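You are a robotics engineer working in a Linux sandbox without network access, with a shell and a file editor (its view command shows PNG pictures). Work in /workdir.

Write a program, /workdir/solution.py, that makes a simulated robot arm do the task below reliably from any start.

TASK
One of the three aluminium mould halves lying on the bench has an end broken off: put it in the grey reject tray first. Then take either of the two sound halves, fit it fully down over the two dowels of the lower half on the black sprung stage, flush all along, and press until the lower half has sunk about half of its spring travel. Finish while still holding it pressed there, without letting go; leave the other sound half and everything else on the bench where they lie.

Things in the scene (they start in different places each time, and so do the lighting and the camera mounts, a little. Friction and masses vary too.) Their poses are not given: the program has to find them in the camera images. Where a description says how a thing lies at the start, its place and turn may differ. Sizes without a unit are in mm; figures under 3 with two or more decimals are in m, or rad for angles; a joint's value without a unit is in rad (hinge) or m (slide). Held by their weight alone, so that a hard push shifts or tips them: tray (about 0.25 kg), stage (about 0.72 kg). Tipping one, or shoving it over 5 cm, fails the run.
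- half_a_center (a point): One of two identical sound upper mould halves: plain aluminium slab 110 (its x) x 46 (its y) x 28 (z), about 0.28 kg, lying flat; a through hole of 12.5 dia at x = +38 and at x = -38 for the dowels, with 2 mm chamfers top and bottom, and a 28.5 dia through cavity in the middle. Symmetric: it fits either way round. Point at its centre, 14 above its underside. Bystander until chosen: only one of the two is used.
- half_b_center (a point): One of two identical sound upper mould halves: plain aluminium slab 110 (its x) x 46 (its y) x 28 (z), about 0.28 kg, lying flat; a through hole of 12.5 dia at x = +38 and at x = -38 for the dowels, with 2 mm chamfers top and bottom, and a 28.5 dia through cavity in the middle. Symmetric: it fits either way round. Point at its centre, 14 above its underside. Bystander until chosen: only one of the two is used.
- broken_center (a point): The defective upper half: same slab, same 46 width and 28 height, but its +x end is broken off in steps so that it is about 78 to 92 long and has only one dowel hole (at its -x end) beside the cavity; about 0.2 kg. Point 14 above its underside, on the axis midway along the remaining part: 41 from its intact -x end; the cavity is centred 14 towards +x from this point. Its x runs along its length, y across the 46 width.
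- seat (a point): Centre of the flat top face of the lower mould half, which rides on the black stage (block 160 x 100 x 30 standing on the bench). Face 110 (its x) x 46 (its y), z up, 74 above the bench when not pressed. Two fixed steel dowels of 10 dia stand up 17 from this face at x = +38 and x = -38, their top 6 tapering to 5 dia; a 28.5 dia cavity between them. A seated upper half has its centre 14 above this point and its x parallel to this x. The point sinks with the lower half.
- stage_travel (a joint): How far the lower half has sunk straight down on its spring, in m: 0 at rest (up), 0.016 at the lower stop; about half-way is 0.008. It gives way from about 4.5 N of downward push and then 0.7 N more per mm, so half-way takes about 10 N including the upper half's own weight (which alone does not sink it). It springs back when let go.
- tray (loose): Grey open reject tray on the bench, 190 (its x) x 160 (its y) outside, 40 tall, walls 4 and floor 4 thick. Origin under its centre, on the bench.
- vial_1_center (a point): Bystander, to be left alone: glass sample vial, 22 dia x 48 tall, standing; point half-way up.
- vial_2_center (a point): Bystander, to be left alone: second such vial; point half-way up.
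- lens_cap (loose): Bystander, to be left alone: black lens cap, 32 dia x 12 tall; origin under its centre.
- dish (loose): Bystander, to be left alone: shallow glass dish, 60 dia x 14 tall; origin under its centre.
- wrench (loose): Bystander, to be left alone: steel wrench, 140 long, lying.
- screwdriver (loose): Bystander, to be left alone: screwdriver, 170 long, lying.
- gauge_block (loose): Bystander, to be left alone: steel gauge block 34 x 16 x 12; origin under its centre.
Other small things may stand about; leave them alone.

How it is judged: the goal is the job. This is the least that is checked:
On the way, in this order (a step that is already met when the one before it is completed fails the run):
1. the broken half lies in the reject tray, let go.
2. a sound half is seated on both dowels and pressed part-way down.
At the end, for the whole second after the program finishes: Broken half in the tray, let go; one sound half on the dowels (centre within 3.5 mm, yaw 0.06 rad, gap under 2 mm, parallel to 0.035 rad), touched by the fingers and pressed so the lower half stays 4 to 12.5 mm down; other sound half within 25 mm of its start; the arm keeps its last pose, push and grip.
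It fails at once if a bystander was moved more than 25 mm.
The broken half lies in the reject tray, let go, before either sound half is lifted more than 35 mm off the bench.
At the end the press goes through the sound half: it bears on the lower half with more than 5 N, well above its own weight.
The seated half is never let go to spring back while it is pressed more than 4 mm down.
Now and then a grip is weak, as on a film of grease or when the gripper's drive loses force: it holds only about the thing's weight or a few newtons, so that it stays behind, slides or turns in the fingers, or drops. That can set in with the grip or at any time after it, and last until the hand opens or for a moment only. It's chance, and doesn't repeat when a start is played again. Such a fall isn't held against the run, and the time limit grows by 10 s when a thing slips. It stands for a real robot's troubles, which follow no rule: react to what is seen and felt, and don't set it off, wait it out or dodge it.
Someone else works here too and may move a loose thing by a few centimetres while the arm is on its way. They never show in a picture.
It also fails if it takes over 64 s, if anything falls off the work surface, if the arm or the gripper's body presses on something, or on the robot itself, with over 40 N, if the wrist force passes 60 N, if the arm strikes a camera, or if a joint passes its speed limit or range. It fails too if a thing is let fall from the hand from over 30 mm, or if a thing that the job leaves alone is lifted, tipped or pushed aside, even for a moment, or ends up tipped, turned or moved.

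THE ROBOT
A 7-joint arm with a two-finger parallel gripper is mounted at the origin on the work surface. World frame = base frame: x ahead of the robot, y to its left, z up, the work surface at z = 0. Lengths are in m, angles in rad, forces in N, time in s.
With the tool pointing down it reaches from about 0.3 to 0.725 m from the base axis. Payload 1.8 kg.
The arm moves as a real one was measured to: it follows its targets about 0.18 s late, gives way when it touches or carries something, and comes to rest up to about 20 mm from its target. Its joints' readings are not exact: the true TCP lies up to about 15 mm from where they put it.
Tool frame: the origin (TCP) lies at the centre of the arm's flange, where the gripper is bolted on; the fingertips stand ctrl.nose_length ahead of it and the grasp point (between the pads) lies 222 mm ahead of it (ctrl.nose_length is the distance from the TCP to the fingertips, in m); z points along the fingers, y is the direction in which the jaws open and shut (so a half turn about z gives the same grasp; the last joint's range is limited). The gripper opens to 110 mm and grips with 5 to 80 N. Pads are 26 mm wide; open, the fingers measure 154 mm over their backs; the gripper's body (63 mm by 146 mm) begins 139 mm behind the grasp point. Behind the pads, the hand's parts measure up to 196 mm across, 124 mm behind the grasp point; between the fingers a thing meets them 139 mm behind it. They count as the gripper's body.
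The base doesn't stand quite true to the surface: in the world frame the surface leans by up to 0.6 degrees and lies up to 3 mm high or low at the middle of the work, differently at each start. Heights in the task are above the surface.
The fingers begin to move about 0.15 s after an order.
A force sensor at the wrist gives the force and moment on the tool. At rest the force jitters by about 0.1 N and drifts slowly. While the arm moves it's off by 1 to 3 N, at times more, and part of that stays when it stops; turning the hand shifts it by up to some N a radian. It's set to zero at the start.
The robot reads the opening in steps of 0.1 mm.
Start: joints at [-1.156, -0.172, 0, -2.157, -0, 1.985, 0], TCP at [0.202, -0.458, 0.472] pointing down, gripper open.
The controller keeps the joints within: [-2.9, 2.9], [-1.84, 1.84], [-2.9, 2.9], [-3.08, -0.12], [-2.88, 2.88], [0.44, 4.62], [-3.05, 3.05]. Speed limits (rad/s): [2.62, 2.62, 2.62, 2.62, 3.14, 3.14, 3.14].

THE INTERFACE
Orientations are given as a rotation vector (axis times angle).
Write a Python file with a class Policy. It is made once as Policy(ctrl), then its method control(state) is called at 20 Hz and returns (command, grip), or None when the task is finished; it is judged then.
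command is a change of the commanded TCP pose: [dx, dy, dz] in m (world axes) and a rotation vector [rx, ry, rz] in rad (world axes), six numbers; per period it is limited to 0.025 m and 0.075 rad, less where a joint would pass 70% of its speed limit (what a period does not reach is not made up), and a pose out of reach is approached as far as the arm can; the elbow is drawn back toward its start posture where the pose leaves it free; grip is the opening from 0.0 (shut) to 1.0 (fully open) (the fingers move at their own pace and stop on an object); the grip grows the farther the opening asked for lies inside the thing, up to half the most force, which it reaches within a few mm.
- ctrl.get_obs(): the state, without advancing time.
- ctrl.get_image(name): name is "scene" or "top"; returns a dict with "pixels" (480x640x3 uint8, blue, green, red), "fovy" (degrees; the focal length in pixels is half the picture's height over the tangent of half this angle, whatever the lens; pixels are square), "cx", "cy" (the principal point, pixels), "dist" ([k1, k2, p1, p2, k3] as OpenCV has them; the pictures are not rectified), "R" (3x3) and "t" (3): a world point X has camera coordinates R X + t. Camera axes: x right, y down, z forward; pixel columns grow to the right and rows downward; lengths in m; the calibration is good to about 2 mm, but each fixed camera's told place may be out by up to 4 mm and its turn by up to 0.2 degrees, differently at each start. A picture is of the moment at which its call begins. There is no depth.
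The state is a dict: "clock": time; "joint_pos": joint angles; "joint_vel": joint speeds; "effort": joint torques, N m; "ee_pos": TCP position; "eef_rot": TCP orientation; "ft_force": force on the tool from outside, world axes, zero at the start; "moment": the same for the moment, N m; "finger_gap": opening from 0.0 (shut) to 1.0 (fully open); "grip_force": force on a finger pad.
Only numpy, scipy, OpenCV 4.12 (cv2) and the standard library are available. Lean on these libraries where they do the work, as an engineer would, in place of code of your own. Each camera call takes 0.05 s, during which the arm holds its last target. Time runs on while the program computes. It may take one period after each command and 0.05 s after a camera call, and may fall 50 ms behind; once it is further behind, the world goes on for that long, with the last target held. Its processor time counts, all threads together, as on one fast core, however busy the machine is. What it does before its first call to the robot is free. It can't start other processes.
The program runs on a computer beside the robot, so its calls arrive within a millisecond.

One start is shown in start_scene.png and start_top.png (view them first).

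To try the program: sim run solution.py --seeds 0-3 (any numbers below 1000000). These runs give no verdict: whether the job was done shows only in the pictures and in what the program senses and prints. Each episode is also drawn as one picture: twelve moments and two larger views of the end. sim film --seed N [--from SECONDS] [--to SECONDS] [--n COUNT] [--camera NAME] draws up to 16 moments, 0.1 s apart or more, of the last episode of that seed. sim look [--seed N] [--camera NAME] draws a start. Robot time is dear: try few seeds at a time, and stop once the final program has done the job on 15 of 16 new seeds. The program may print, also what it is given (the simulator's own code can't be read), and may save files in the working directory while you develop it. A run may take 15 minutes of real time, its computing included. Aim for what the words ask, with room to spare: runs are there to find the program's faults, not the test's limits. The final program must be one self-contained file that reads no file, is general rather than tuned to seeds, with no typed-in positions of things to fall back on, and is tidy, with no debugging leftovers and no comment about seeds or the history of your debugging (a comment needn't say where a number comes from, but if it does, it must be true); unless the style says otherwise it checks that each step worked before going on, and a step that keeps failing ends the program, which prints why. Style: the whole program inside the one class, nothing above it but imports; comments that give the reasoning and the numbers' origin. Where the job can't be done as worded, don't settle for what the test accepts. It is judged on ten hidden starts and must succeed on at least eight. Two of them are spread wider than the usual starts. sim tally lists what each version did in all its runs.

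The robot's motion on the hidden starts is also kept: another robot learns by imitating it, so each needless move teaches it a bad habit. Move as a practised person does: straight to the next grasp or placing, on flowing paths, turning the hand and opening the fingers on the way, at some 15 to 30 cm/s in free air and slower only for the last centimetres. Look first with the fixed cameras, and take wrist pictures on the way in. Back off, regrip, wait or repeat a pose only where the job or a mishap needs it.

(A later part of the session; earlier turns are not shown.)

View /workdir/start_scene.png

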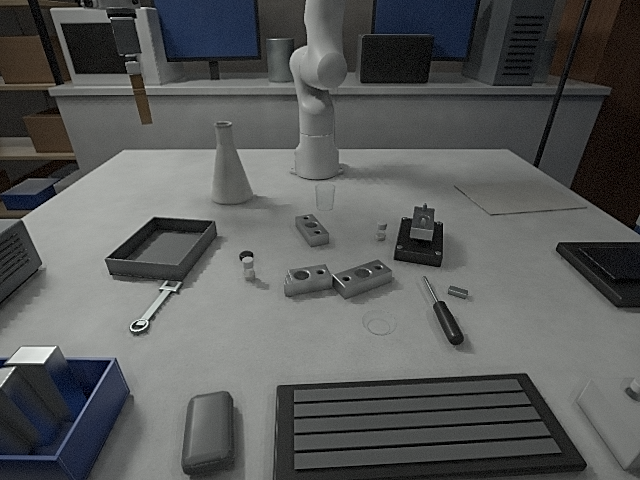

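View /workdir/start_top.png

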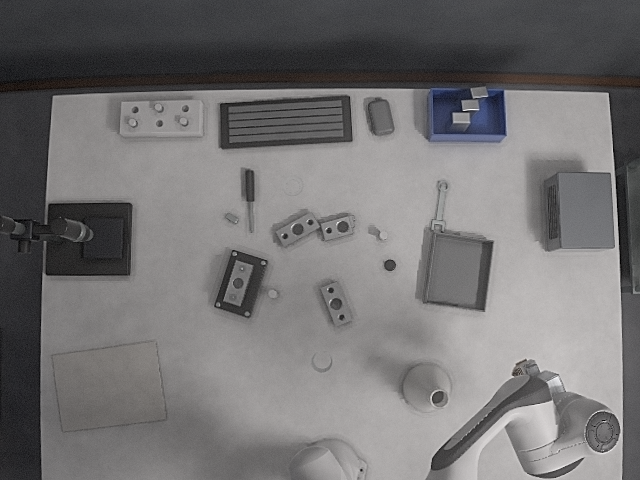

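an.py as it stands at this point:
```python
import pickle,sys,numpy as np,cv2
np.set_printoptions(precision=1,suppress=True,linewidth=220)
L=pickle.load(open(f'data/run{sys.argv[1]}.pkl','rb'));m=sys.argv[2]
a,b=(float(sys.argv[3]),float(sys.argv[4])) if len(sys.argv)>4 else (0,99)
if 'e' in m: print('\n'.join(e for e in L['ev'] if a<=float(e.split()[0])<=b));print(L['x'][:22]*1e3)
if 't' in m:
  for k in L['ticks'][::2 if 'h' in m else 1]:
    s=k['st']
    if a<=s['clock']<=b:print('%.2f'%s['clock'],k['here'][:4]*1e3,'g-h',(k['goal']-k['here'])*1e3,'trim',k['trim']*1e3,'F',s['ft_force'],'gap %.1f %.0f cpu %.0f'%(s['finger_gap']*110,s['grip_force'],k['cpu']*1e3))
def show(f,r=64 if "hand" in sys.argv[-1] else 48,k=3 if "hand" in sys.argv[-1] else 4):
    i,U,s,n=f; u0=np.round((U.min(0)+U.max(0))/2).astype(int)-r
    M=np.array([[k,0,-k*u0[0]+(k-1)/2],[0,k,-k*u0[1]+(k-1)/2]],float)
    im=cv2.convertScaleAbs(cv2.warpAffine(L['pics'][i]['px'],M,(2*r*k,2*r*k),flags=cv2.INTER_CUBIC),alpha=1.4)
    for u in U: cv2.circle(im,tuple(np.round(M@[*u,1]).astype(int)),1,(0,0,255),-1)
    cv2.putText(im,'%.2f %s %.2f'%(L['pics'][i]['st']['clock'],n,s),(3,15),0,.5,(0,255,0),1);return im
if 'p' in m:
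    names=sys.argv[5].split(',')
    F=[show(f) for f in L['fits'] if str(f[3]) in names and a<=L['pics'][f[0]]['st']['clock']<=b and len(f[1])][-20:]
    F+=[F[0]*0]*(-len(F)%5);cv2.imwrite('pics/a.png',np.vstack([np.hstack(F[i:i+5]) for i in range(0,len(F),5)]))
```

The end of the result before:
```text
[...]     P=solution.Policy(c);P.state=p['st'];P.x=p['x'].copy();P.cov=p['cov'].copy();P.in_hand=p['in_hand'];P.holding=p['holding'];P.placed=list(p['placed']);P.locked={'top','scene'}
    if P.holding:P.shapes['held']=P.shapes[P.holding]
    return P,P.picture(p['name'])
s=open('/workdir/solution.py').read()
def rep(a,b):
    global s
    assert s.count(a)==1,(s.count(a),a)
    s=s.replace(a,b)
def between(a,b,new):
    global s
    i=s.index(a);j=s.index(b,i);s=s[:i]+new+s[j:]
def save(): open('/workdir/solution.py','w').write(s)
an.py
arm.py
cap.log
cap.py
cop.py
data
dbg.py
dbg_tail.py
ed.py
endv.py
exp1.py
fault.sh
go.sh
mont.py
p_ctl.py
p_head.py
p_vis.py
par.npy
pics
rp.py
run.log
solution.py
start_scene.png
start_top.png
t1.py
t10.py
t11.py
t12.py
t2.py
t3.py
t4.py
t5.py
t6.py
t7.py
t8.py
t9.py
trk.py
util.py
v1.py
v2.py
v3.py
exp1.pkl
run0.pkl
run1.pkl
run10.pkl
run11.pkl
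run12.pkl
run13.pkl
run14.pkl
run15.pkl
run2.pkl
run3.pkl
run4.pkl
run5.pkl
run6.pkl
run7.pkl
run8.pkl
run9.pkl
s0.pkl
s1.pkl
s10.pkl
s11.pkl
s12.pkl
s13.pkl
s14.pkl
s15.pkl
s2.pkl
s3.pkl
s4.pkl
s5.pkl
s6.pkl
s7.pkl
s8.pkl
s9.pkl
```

```bash
cd /workdir && sed -n 251,275p solution.py; echo ......; sed -n 772,892p solution.py
```

```bash
cd /workdir && python3 an.py 13 e 3 30 | cut -c1-200; cat t12.py; python3 -c "
import pickle
for s in (8,11,13):
    L=pickle.load(open(f'data/run{s}.pkl','rb'));print(s,[(i,p['name'],round(p['st']['clock'],1),p['holding']) for i,p in enumerate(L['pics'])])"
```

```text
    def assemble(self):
        """Fit the held half over the dowels and press it. False if it is lost on the way."""
        # Distance along the scene camera's line of sight (about world x) is the least sure, so after
        # a second plain try the search goes that way, by about what a hole can catch.
        name, nudges = self.holding, [0, 0, 0.005, -0.005]
        for attempt in self.tries(len(nudges), "the half does not go over the dowels"):
            def aim():
                return self.put_goal(self.offset(nudges[attempt], 0) @ self.pose("stage") @ self.offset(0, self.SEAT_Z))

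            on_seat = attempt == 0 and self.raised.get(name) == self.SEAT_Z
            if not on_seat and not (yield from self.travel("stage", aim, hover=self.DOWEL + 0.009, slack=0.002)):
                return False
            outcome = yield from self.press(aim(), on_seat)
            for _ in self.tries(5, "the fingers keep sliding on the seated half"):
                if outcome != "slipped":
                    break
                print("The fingers slid on the seated half; gripping it afresh.")
                if (yield from self.regrip(name)):
                    outcome = yield from self.press(aim(), True)
            if outcome != "blocked":
                return outcome == "pressed"
            print("The half stands on the dowels; lifting it to try again.")
            self.loosen("held", [0.003, 0, 0.002, 0, 0.02, 0])

    def press(self, seated, on_seat):
......
    def hand_boxes(self, gap):
        """Boxes that enclose the gripper's body and, in three steps each, its fingers."""
        boxes = [([-0.04, -0.1, -0.2], [0.04, 0.1, self.nose - self.FINGER[-1, 1]])]
        steps = self.FINGER[[0, 1, 2, 4]]
        for side, ((_, near), (thick, far)) in itertools.product((-1, 1), zip(steps, steps[1:])):
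            y = sorted([side * (gap / 2 - 0.002), side * (gap / 2 + thick + 0.002)])
            boxes.append(([-0.016, y[0], self.nose - far], [0.016, y[1], self.nose - near + 0.002]))
        return boxes

    # ---------------------------------------------------------------- fitting edges to pictures

    def picture(self, camera, frames=1):
        """A picture (the mean of some frames, against noise) with the arm's state at that moment."""
        state = self.ctrl.get_obs()
        shots = [self.ctrl.get_image(camera) for _ in range(frames)]
        pic = SimpleNamespace(name=camera, links=self.links(state["joint_pos"]), gap=state["finger_gap"] * self.JAW,
                              **shots[0])
        pic.focal, pic.eye = 240 / np.tan(np.radians(pic.fovy) / 2), -pic.R.T @ pic.t
        # Undo most of the gamma, which makes bright things look larger than they are.
        light = (np.arange(256, dtype=np.float32) / 128) ** 1.5
        pic.pixels = sum(cv2.LUT(shot["pixels"], light) for shot in shots) / frames
        # Thin glints on the bevels would pull edges aside; an opening takes them out.
        pic.grey = cv2.morphologyEx(cv2.cvtColor(pic.pixels, cv2.COLOR_BGR2GRAY), cv2.MORPH_OPEN,
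                                    cv2.getStructuringElement(cv2.MORPH_CROSS, (3, 3)))
        self.state = self.ctrl.get_obs()
        return pic

    def project(self, pic, points, x):
        """Pixels of world points. OpenCV's lens model, written out so that x can be a stack."""
        error = x[..., None, self.SLOT[pic.name]]
        points = points @ pic.R.T + pic.t
        points = points + np.cross(error[..., :3], points) + error[..., 3:]
        u, v = points[..., 0] / points[..., 2], points[..., 1] / points[..., 2]
        k1, k2, p1, p2, k3 = pic.dist
        r2 = u * u + v * v
        scale = 1 + r2 * (k1 + r2 * (k2 + r2 * k3)) + 2 * (p1 * v + p2 * u)
        return np.stack([u * scale + p2 * r2, v * scale + p1 * r2], -1) * pic.focal + [pic.cx, pic.cy]

    def hidden(self, pic, points, name, boxes):
        """Whether the ray from each point to the camera passes through one of a body's boxes."""
        pose = self.pose(name, pic.links)
        local, ray = (points - pose[:3, 3]) @ pose[:3, :3], (pic.eye - points) @ pose[:3, :3] + 1e-9
        # Shrunk a little, so that a box does not hide its own near edges.
        a, b = ((np.array(boxes) + [[3e-4], [-3e-4]])[:, :, None] - local).swapaxes(0, 1) / ray
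        return (np.maximum(np.minimum(a, b).max(2), 0) < np.maximum(a, b).min(2)).any(0)

    @staticmethod
    def middles(runs):
        return (runs[:, 1:] + runs[:, :-1]) / 2

    def body_edges(self, pic, name):
        """A thing's runs in the world, their signs and trust, and which of their segments can be seen."""
        points, signs, trust = zip(*self.shapes[name].runs)
        runs = self.to_world(name, points, self.x, pic.links).reshape(-1, 7, 3)
        middle = self.middles(runs).reshape(-1, 3)
        hidden = self.hidden(pic, middle, "hand", self.hand_boxes(pic.gap))
        for other in self.placed:
            hidden |= self.hidden(pic, middle, other, self.shapes[other].boxes)
        return runs, signs, trust, ~hidden.reshape(-1, 6)

    @staticmethod
    def shift(direction):
        return lambda points: np.broadcast_to(direction, points.shape)

    @staticmethod
    def turn(axis, centre):
        return lambda points: np.cross(axis, points - centre)

    def fit(self, pic, signal, edges, motions, spans):
        """Slide a drawing of edges over the picture to where the picture's own edges are strongest.

        motions are functions that displace world points by one unit, spans how far to try each.
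        Returns the best amount of each motion and the mean strength of the edges there.
        """
        runs, signs, trust, seen = edges
        corners = self.project(pic, runs, self.x)
        tangent = np.diff(corners, axis=1) * seen[..., None]
        length = np.linalg.norm(tangent, axis=2).sum(1)
        use = length > 2
        if not use.any():
            return np.zeros(len(motions)), 0.0
        middle, length, signs, trust = self.middles(runs)[use], length[use], np.array(signs)[use], np.array(trust)[use]
        left = (tangent[use, :, ::-1] * [1, -1]).reshape(len(length), -1) / length[:, None]
        # Slopes are taken relative to the light around the thing, which the arm's shadow changes.
        u, v = np.clip(corners.mean((0, 1)), 0, [639, 479]).astype(int)
        light = pic.grey[max(v - 40, 0):v + 40, max(u - 40, 0):u + 40].mean()
        smooth = cv2.GaussianBlur(signal, (0, 0), 0.6)
        slopes = cv2.merge([cv2.Sobel(smooth, -1, dx, 1 - dx, ksize=1, scale=0.5 / light) for dx in (1, 0)])
        best = np.zeros(len(motions))
        for pixel_step in (1.0, 0.35, 0.12):
            here = middle + sum(motion(middle) * amount for motion, amount in zip(motions, best))
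            pixels = self.project(pic, here, self.x)
            flows = np.array([self.project(pic, here + motion(here) * 1e-3, self.x) - pixels for motion in motions]) * 1e3
            steps = pixel_step / np.sqrt(np.square(flows).sum(-1).mean((1, 2)))
            # OpenCV's remap takes under 32768 rows, so the widest searches are thinned out.
            steps *= max(np.prod(2 * np.array(spans) / steps + 3) / 20000, 1) ** (1 / len(steps))
            ranges = [step * np.arange(-count, count + 1) for step, count in zip(steps, np.ceil(spans / steps))]
            grid = np.stack(np.meshgrid(*ranges), -1).reshape(-1, len(motions))
            tries = np.float32(grid) @ np.float32(flows).reshape(len(motions), -1) + np.float32(pixels).ravel()
            found = cv2.remap(slopes, tries.reshape(len(grid), -1, 2), None,
                              cv2.INTER_LINEAR if pixel_step == 1 else cv2.INTER_CUBIC)
            across = np.einsum("trk,rk->tr", found.reshape(len(grid), len(left), -1), np.float32(left))
            # Log-like, so that many faint edges count for more than one glaring one.
            strength = np.arcsinh(np.where(signs == 0, np.abs(across), -across) / 0.15)
            k = (strength @ (length if pixel_step == 1 else length * trust)).argmax()
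            best, spans = best + grid[k], steps * (1 if pixel_step == 1 else 0.68)
        return best, float(strength[k] @ length / length.sum())

    def record(self, pic, name, marks, motions, amounts, sigma):
        """Tell the estimate where, to sigma pixels, marks on a body were found. False if it refuses."""
        world = self.to_world(name, marks, self.x, pic.links)
        found = self.project(pic, world + sum(motion(world) * amount for motion, amount in zip(motions, amounts)), self.x)
        return self.update(lambda x: self.project(pic, self.to_world(name, marks, x, pic.links), x) - found, sigma)

    def record_body(self, pic, name, motions, amounts):
        # Fits of the aluminium parts agree between the cameras to 0.3 pixels; the tray's thin grey
        # walls are hard to tell from their shadows.
        marks = [[end, 0, self.shapes[name].top] for end in (-0.05, 0.05)]
        return self.record(pic, name, marks, motions, amounts, 1.5 if name == "tray" else 0.3)

    def match_body(self, pic, name, reach, swing):
```

```text
3.24 see 5 scene hand [ 2.8  0.  -2.9] score 1.62 / 0.00 surp 2.25 
3.24 see 5 scene broken [0.4 0.  0. ] score 1.00 / 0.97 surp 0.01 
3.55 see 6 scene hand [ 0.8  0.8 -2.7] score 1.77 / 0.00 surp 1.52 
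3.55 see 6 scene broken [0. 0. 0.] score 1.02 / 0.97 surp 0.00 
3.80 see 7 top hand [ 0.  -0.4] score 1.78 / 0.00 surp 0.38 
4.05 see 8 scene hand [ 0.4  0.4 -5.1] score 1.95 / 0.00 surp 0.95 
4.05 see 8 scene broken [-0.4  0.   0. ] score 1.01 / 0.97 surp 0.39 
4.30 see 9 scene hand [0.4 0.  0. ] score 1.81 / 0.00 surp 0.59 
4.30 see 9 scene broken [0. 0. 0.] score 1.01 / 0.97 surp 0.00 
4.55 see 10 top hand [ 0.2 -0.4] score 1.75 / 0.00 surp 0.49 
4.80 see 11 scene hand [0.2 0.6 2.7] score 1.85 / 0.00 surp 1.03 
4.80 see 11 scene broken [ 0.4  0.  -9.4] score 1.02 / 0.97 surp 0.88 
5.05 see 12 scene hand [0.  0.4 0. ] score 1.86 / 0.00 surp 0.67 
5.05 see 12 scene broken [ 0.   0.  -9.4] score 1.04 / 0.97 surp 0.78 
6.05 see 13 top hand [ 0.5 -0.7] score 1.77 / 0.00 surp 0.86 
6.30 see 14 scene hand [ 0.2  0.4 -2.8] score 1.83 / 0.00 surp 0.80 
6.30 see 14 scene tray [-0.5  2.5 21. ] score 0.83 / 0.82 surp 0.72 
6.30 see 14 scene held [   4.8 -132.5] score 0.47 / 0.00 surp 10.18 [-0.1 -0.   0.7 -0.  -2.7 -0. ]
6.55 see 15 scene hand [-0.2  0.2  0. ] score 1.86 / 0.00 surp 0.49 
6.55 see 15 scene tray [-0.5  1.5 18.8] score 0.82 / 0.82 surp 0.45 
6.55 see 15 scene held [ -15.4 -139. ] score 0.56 / 0.00 surp 6.03 [-0.  -0.   0.8 -0.  -2.8 -0. ]
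6.80 see 16 top hand [0. 0.] score 1.69 / 0.00 surp 0.00 
7.50 see 17 scene broken [-12.3  -2.3 119.9] score 1.33 / 1.33 surp 0.34 
7.71 see 18 scene hand [0.2 0.2 0. ] score 1.73 / 0.00 surp 0.45 
7.71 see 18 scene broken [-7.2 -1.4 27.2] score 1.69 / 1.33 surp 4.81 
7.96 see 19 scene hand [0.2 0.  0. ] score 1.74 / 0.00 surp 0.32 
7.96 see 19 scene broken [ -9.1   7.3 167.7] score 1.63 / 1.33 surp 15.03 
8.21 see 20 top hand [0.  0.7] score 1.66 / 0.00 surp 0.72 
8.46 see 21 scene hand [ 0.   0.7 -3.2] score 1.75 / 0.00 surp 1.06 
8.71 see 22 scene hand [-0.3  0.9 -3.4] score 1.69 / 0.00 surp 1.19 
8.96 see 23 top hand [-0.4  1. ] score 1.69 / 0.00 surp 1.15 
9.21 see 24 scene hand [ 0.   1.4 -3.8] score 1.76 / 0.00 surp 1.67 
9.46 see 25 scene hand [ 0.  -0.6 -7.5] score 1.74 / 0.00 surp 0.86 
9.71 see 26 top hand [-0.2  0.4] score 1.59 / 0.00 surp 0.54 
9.96 see 27 scene hand [-0.3  1.4 -7.8] score 1.70 / 0.00 surp 1.74 
10.21 see 28 scene hand [ 0.   0.  -7.5] score 1.69 / 0.00 surp 0.55 
10.46 see 29 top hand [-0.2  0.4] score 1.59 / 0.00 surp 0.56 
10.71 see 30 scene hand [ 0.   0.  -3.9] score 1.72 / 0.00 surp 0.29 
10.96 see 31 scene hand [-0.3  0.3 -7.5] score 1.71 / 0.00 surp 0.68 
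11.21 see 32 top hand [0.  0.2] score 1.59 / 0.00 surp 0.27 
11.46 see 33 scene hand [-0.3  0.3 -7.5] score 1.70 / 0.00 surp 0.68 
11.71 see 34 scene hand [ 0.   0.9 -3.9] score 1.69 / 0.00 surp 1.17 
11.96 see 35 top hand [-0.2  0.2] score 1.61 / 0.00 surp 0.37 
12.21 see 36 scene hand [-0.3  0.9 -7.8] score 1.70 / 0.00 surp 1.26 
12.46 see 37 scene hand [ 0.   0.6 -3.9] score 1.69 / 0.00 surp 0.80 
12.71 see 38 top hand [0.  0.2] score 1.60 / 0.00 surp 0.27 
12.96 see 39 scene hand [ 0.   0.6 -3.9] score 1.70 / 0.00 surp 0.80 
13.21 see 40 scene hand [ 0.   0.3 -3.9] score 1.69 / 0.00 surp 0.48 
13.46 see 41 top hand [0.  0.2] score 1.59 / 0.00 surp 0.28 
13.71 see 42 scene hand [ 0.  -0.3 -7.8] score 1.68 / 0.00 surp 0.70 
13.96 see 43 scene hand [-0.3  0.6 -7.8] score 1.69 / 0.00 surp 0.94 
14.21 see 44 top hand [-0.2  0. ] score 1.63 / 0.00 surp 0.27 
14.46 see 45 scene hand [-0.3  0.3 -7.5] score 1.69 / 0.00 surp 0.68 
14.76 see 46 scene hand [ 0.   0.3 -3.9] score 1.69 / 0.00 surp 0.49 
15.01 see 47 top hand [0. 0.] score 1.62 / 0.00 surp 0.00 
15.26 see 48 scene hand [ 0.  -0.6 -3.9] score 1.68 / 0.00 surp 0.84 
15.51 see 49 scene hand [ 0.   0.3 -3.9] score 1.68 / 0.00 surp 0.49 
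15.76 see 50 top hand [0. 0.] score 1.61 / 0.00 surp 0.00 
16.01 see 51 scene hand [-0.3 -0.6 -7.8] score 1.68 / 0.00 surp 1.00 
16.26 see 52 scene hand [-0.3 -0.3 -7.8] score 1.68 / 0.00 surp 0.72 
16.51 see 53 top hand [0.  0.2] score 1.61 / 0.00 surp 0.28 
[ 1.9  5.9  7.1 -2.7 17.2  8.1 -0.   3.  -1.6 -0.2 -2.  -2.9 -1.9 -0.9  0.6  1.8  0.8  1.9  5.3  3.2 -6.8  1.2]
import pickle,numpy as np,sys
np.set_printoptions(precision=1,suppress=True,linewidth=220)
A=[]
for sd in range(4,16):
    T=pickle.load(open(f'data/run{sd}.pkl','rb'))['ticks']
    t=np.array([k['st']['clock'] for k in T]);w=np.array([k['plan']-k['mis']+k['trim'] for k in T]);pl=np.array([k['plan']-k['mis'] for k in T]);h=np.array([k['here']-k['mis'] for k in T])
    ok=np.array([not k['touch'] for k in T])
    f=lambda a,d:np.array([np.interp(t-d,t,c) for c in a.T]).T
    v=(f(pl,.15)-f(pl,.35))/.2;a=(f(pl,.05)-2*f(pl,.25)+f(pl,.45))/.04
    A.append((f(w,.25)-h,v,a,ok))
e,v,a,ok=[np.concatenate(x) for x in zip(*A)]
for j in range(6):
    M=np.c_[np.ones(len(e)),v[:,j],np.tanh(v[:,j]/.02),a[:,j]][ok];c=np.linalg.lstsq(M,e[ok,j],rcond=None)[0];print(j,c*1e3,'res %.1f of %.1f'%((M@c-e[ok,j]).std()*1e3,e[ok,j].std()*1e3))
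8 [(0, 'top', 0.0, None), (1, 'scene', 0.1, None), (2, 'scene', 2.1, None), (3, 'scene', 2.3, None), (4, 'top', 2.6, None), (5, 'scene', 2.8, None), (6, 'scene', 3.1, None), (7, 'top', 3.3, None), (8, 'scene', 3.6, None), (9, 'scene', 3.9, None), (10, 'top', 4.1, None), (11, 'scene', 4.4, None), (12, 'scene', 4.6, None), (13, 'top', 5.7, 'broken'), (14, 'scene', 6.0, 'broken'), (15, 'scene', 6.2, 'broken'), (16, 'top', 6.5, 'broken'), (17, 'scene', 6.7, 'broken'), (18, 'scene', 7.0, 'broken'), (19, 'top', 7.2, 'broken'), (20, 'scene', 7.5, 'broken'), (21, 'scene', 9.2, None), (22, 'top', 9.5, None), (23, 'scene', 9.7, None), (24, 'scene', 10.0, None), (25, 'top', 10.2, None), (26, 'scene', 10.5, None), (27, 'scene', 10.7, None), (28, 'top', 11.0, None), (29, 'scene', 11.2, None), (30, 'scene', 11.5, None), (31, 'top', 11.7, None), (32, 'scene', 12.9, 'half_b'), (33, 'scene', 13.1, 'half_b'), (34, 'top', 13.4, 'half_b'), (35, 'scene', 13.6, 'half_b'), (36, 'scene', 13.9, 'half_b'), (37, 'top', 14.1, 'half_b'), (38, 'scene', 14.4, 'half_b'), (39, 'scene', 15.1, None), (40, 'scene', 15.4, None), (41, 'top', 15.7, None), (42, 'scene', 15.9, None), (43, 'scene', 16.1, None), (44, 'top', 16.4, None), (45, 'scene', 16.6, None), (46, 'scene', 16.9, None), (47, 'top', 17.1, None), (48, 'scene', 18.3, 'half_b'), (49, 'scene', 18.6, 'half_b'), (50, 'top', 18.8, 'half_b'), (51, 'scene', 19.1, 'half_b'), (52, 'scene', 19.3, 'half_b'), (53, 'top', 19.6, 'half_b'), (54, 'scene', 19.8, 'half_b'), (55, 'scene', 22.1, 'half_b'), (56, 'scene', 22.1, 'half_b')]
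11 [(0, 'top', 0.0, None), (1, 'scene', 0.1, None), (2, 'scene', 1.7, None), (3, 'scene', 1.9, None), (4, 'top', 2.2, None), (5, 'scene', 2.4, None), (6, 'scene', 2.7, None), (7, 'top', 2.9, None), (8, 'scene', 3.2, None), (9, 'scene', 4.3, 'broken'), (10, 'top', 4.6, 'broken'), (11, 'scene', 4.8, 'broken'), (12, 'scene', 5.1, 'broken'), (13, 'top', 5.3, 'broken'), (14, 'scene', 5.6, 'broken'), (15, 'scene', 6.3, None), (16, 'scene', 6.5, None), (17, 'top', 6.8, None), (18, 'scene', 7.0, None), (19, 'scene', 7.3, None), (20, 'top', 7.5, None), (21, 'scene', 7.8, None), (22, 'scene', 8.0, None), (23, 'top', 8.3, None), (24, 'scene', 8.5, None), (25, 'scene', 9.8, 'half_a'), (26, 'top', 10.1, 'half_a'), (27, 'scene', 10.3, 'half_a'), (28, 'scene', 10.6, 'half_a'), (29, 'top', 10.8, 'half_a'), (30, 'scene', 11.1, 'half_a'), (31, 'scene', 11.3, 'half_a'), (32, 'top', 11.6, 'half_a'), (33, 'scene', 11.8, 'half_a'), (34, 'scene', 12.1, 'half_a'), (35, 'scene', 14.2, 'half_a'), (36, 'scene', 14.2, 'half_a')]
13 [(0, 'top', 0.0, None), (1, 'scene', 0.1, None), (2, 'scene', 2.4, None), (3, 'scene', 2.7, None), (4, 'top', 2.9, None), (5, 'scene', 3.2, None), (6, 'scene', 3.5, None), (7, 'top', 3.8, None), (8, 'scene', 4.0, None), (9, 'scene', 4.2, None), (10, 'top', 4.5, None), (11, 'scene', 4.8, None), (12, 'scene', 5.0, None), (13, 'top', 6.0, 'broken'), (14, 'scene', 6.2, 'broken'), (15, 'scene', 6.5, 'broken'), (16, 'top', 6.8, 'broken'), (17, 'scene', 7.5, None), (18, 'scene', 7.7, None), (19, 'scene', 7.9, None), (20, 'top', 8.2, None), (21, 'scene', 8.4, None), (22, 'scene', 8.7, None), (23, 'top', 8.9, None), (24, 'scene', 9.2, None), (25, 'scene', 9.4, None), (26, 'top', 9.7, None), (27, 'scene', 9.9, None), (28, 'scene', 10.2, None), (29, 'top', 10.4, None), (30, 'scene', 10.7, None), (31, 'scene', 10.9, None), (32, 'top', 11.2, None), (33, 'scene', 11.4, None), (34, 'scene', 11.7, None), (35, 'top', 11.9, None), (36, 'scene', 12.2, None), (37, 'scene', 12.4, None),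 (38, 'top', 12.7, None), (39, 'scene', 12.9, None), (40, 'scene', 13.2, None), (41, 'top', 13.4, None), (42, 'scene', 13.7, None), (43, 'scene', 13.9, None), (44, 'top', 14.2, None), (45, 'scene', 14.4, None), (46, 'scene', 14.7, None), (47, 'top', 15.0, None), (48, 'scene', 15.2, None), (49, 'scene', 15.5, None), (50, 'top', 15.7, None), (51, 'scene', 16.0, None), (52, 'scene', 16.2, None), (53, 'top', 16.5, None), (54, 'scene', 16.7, None)]
```

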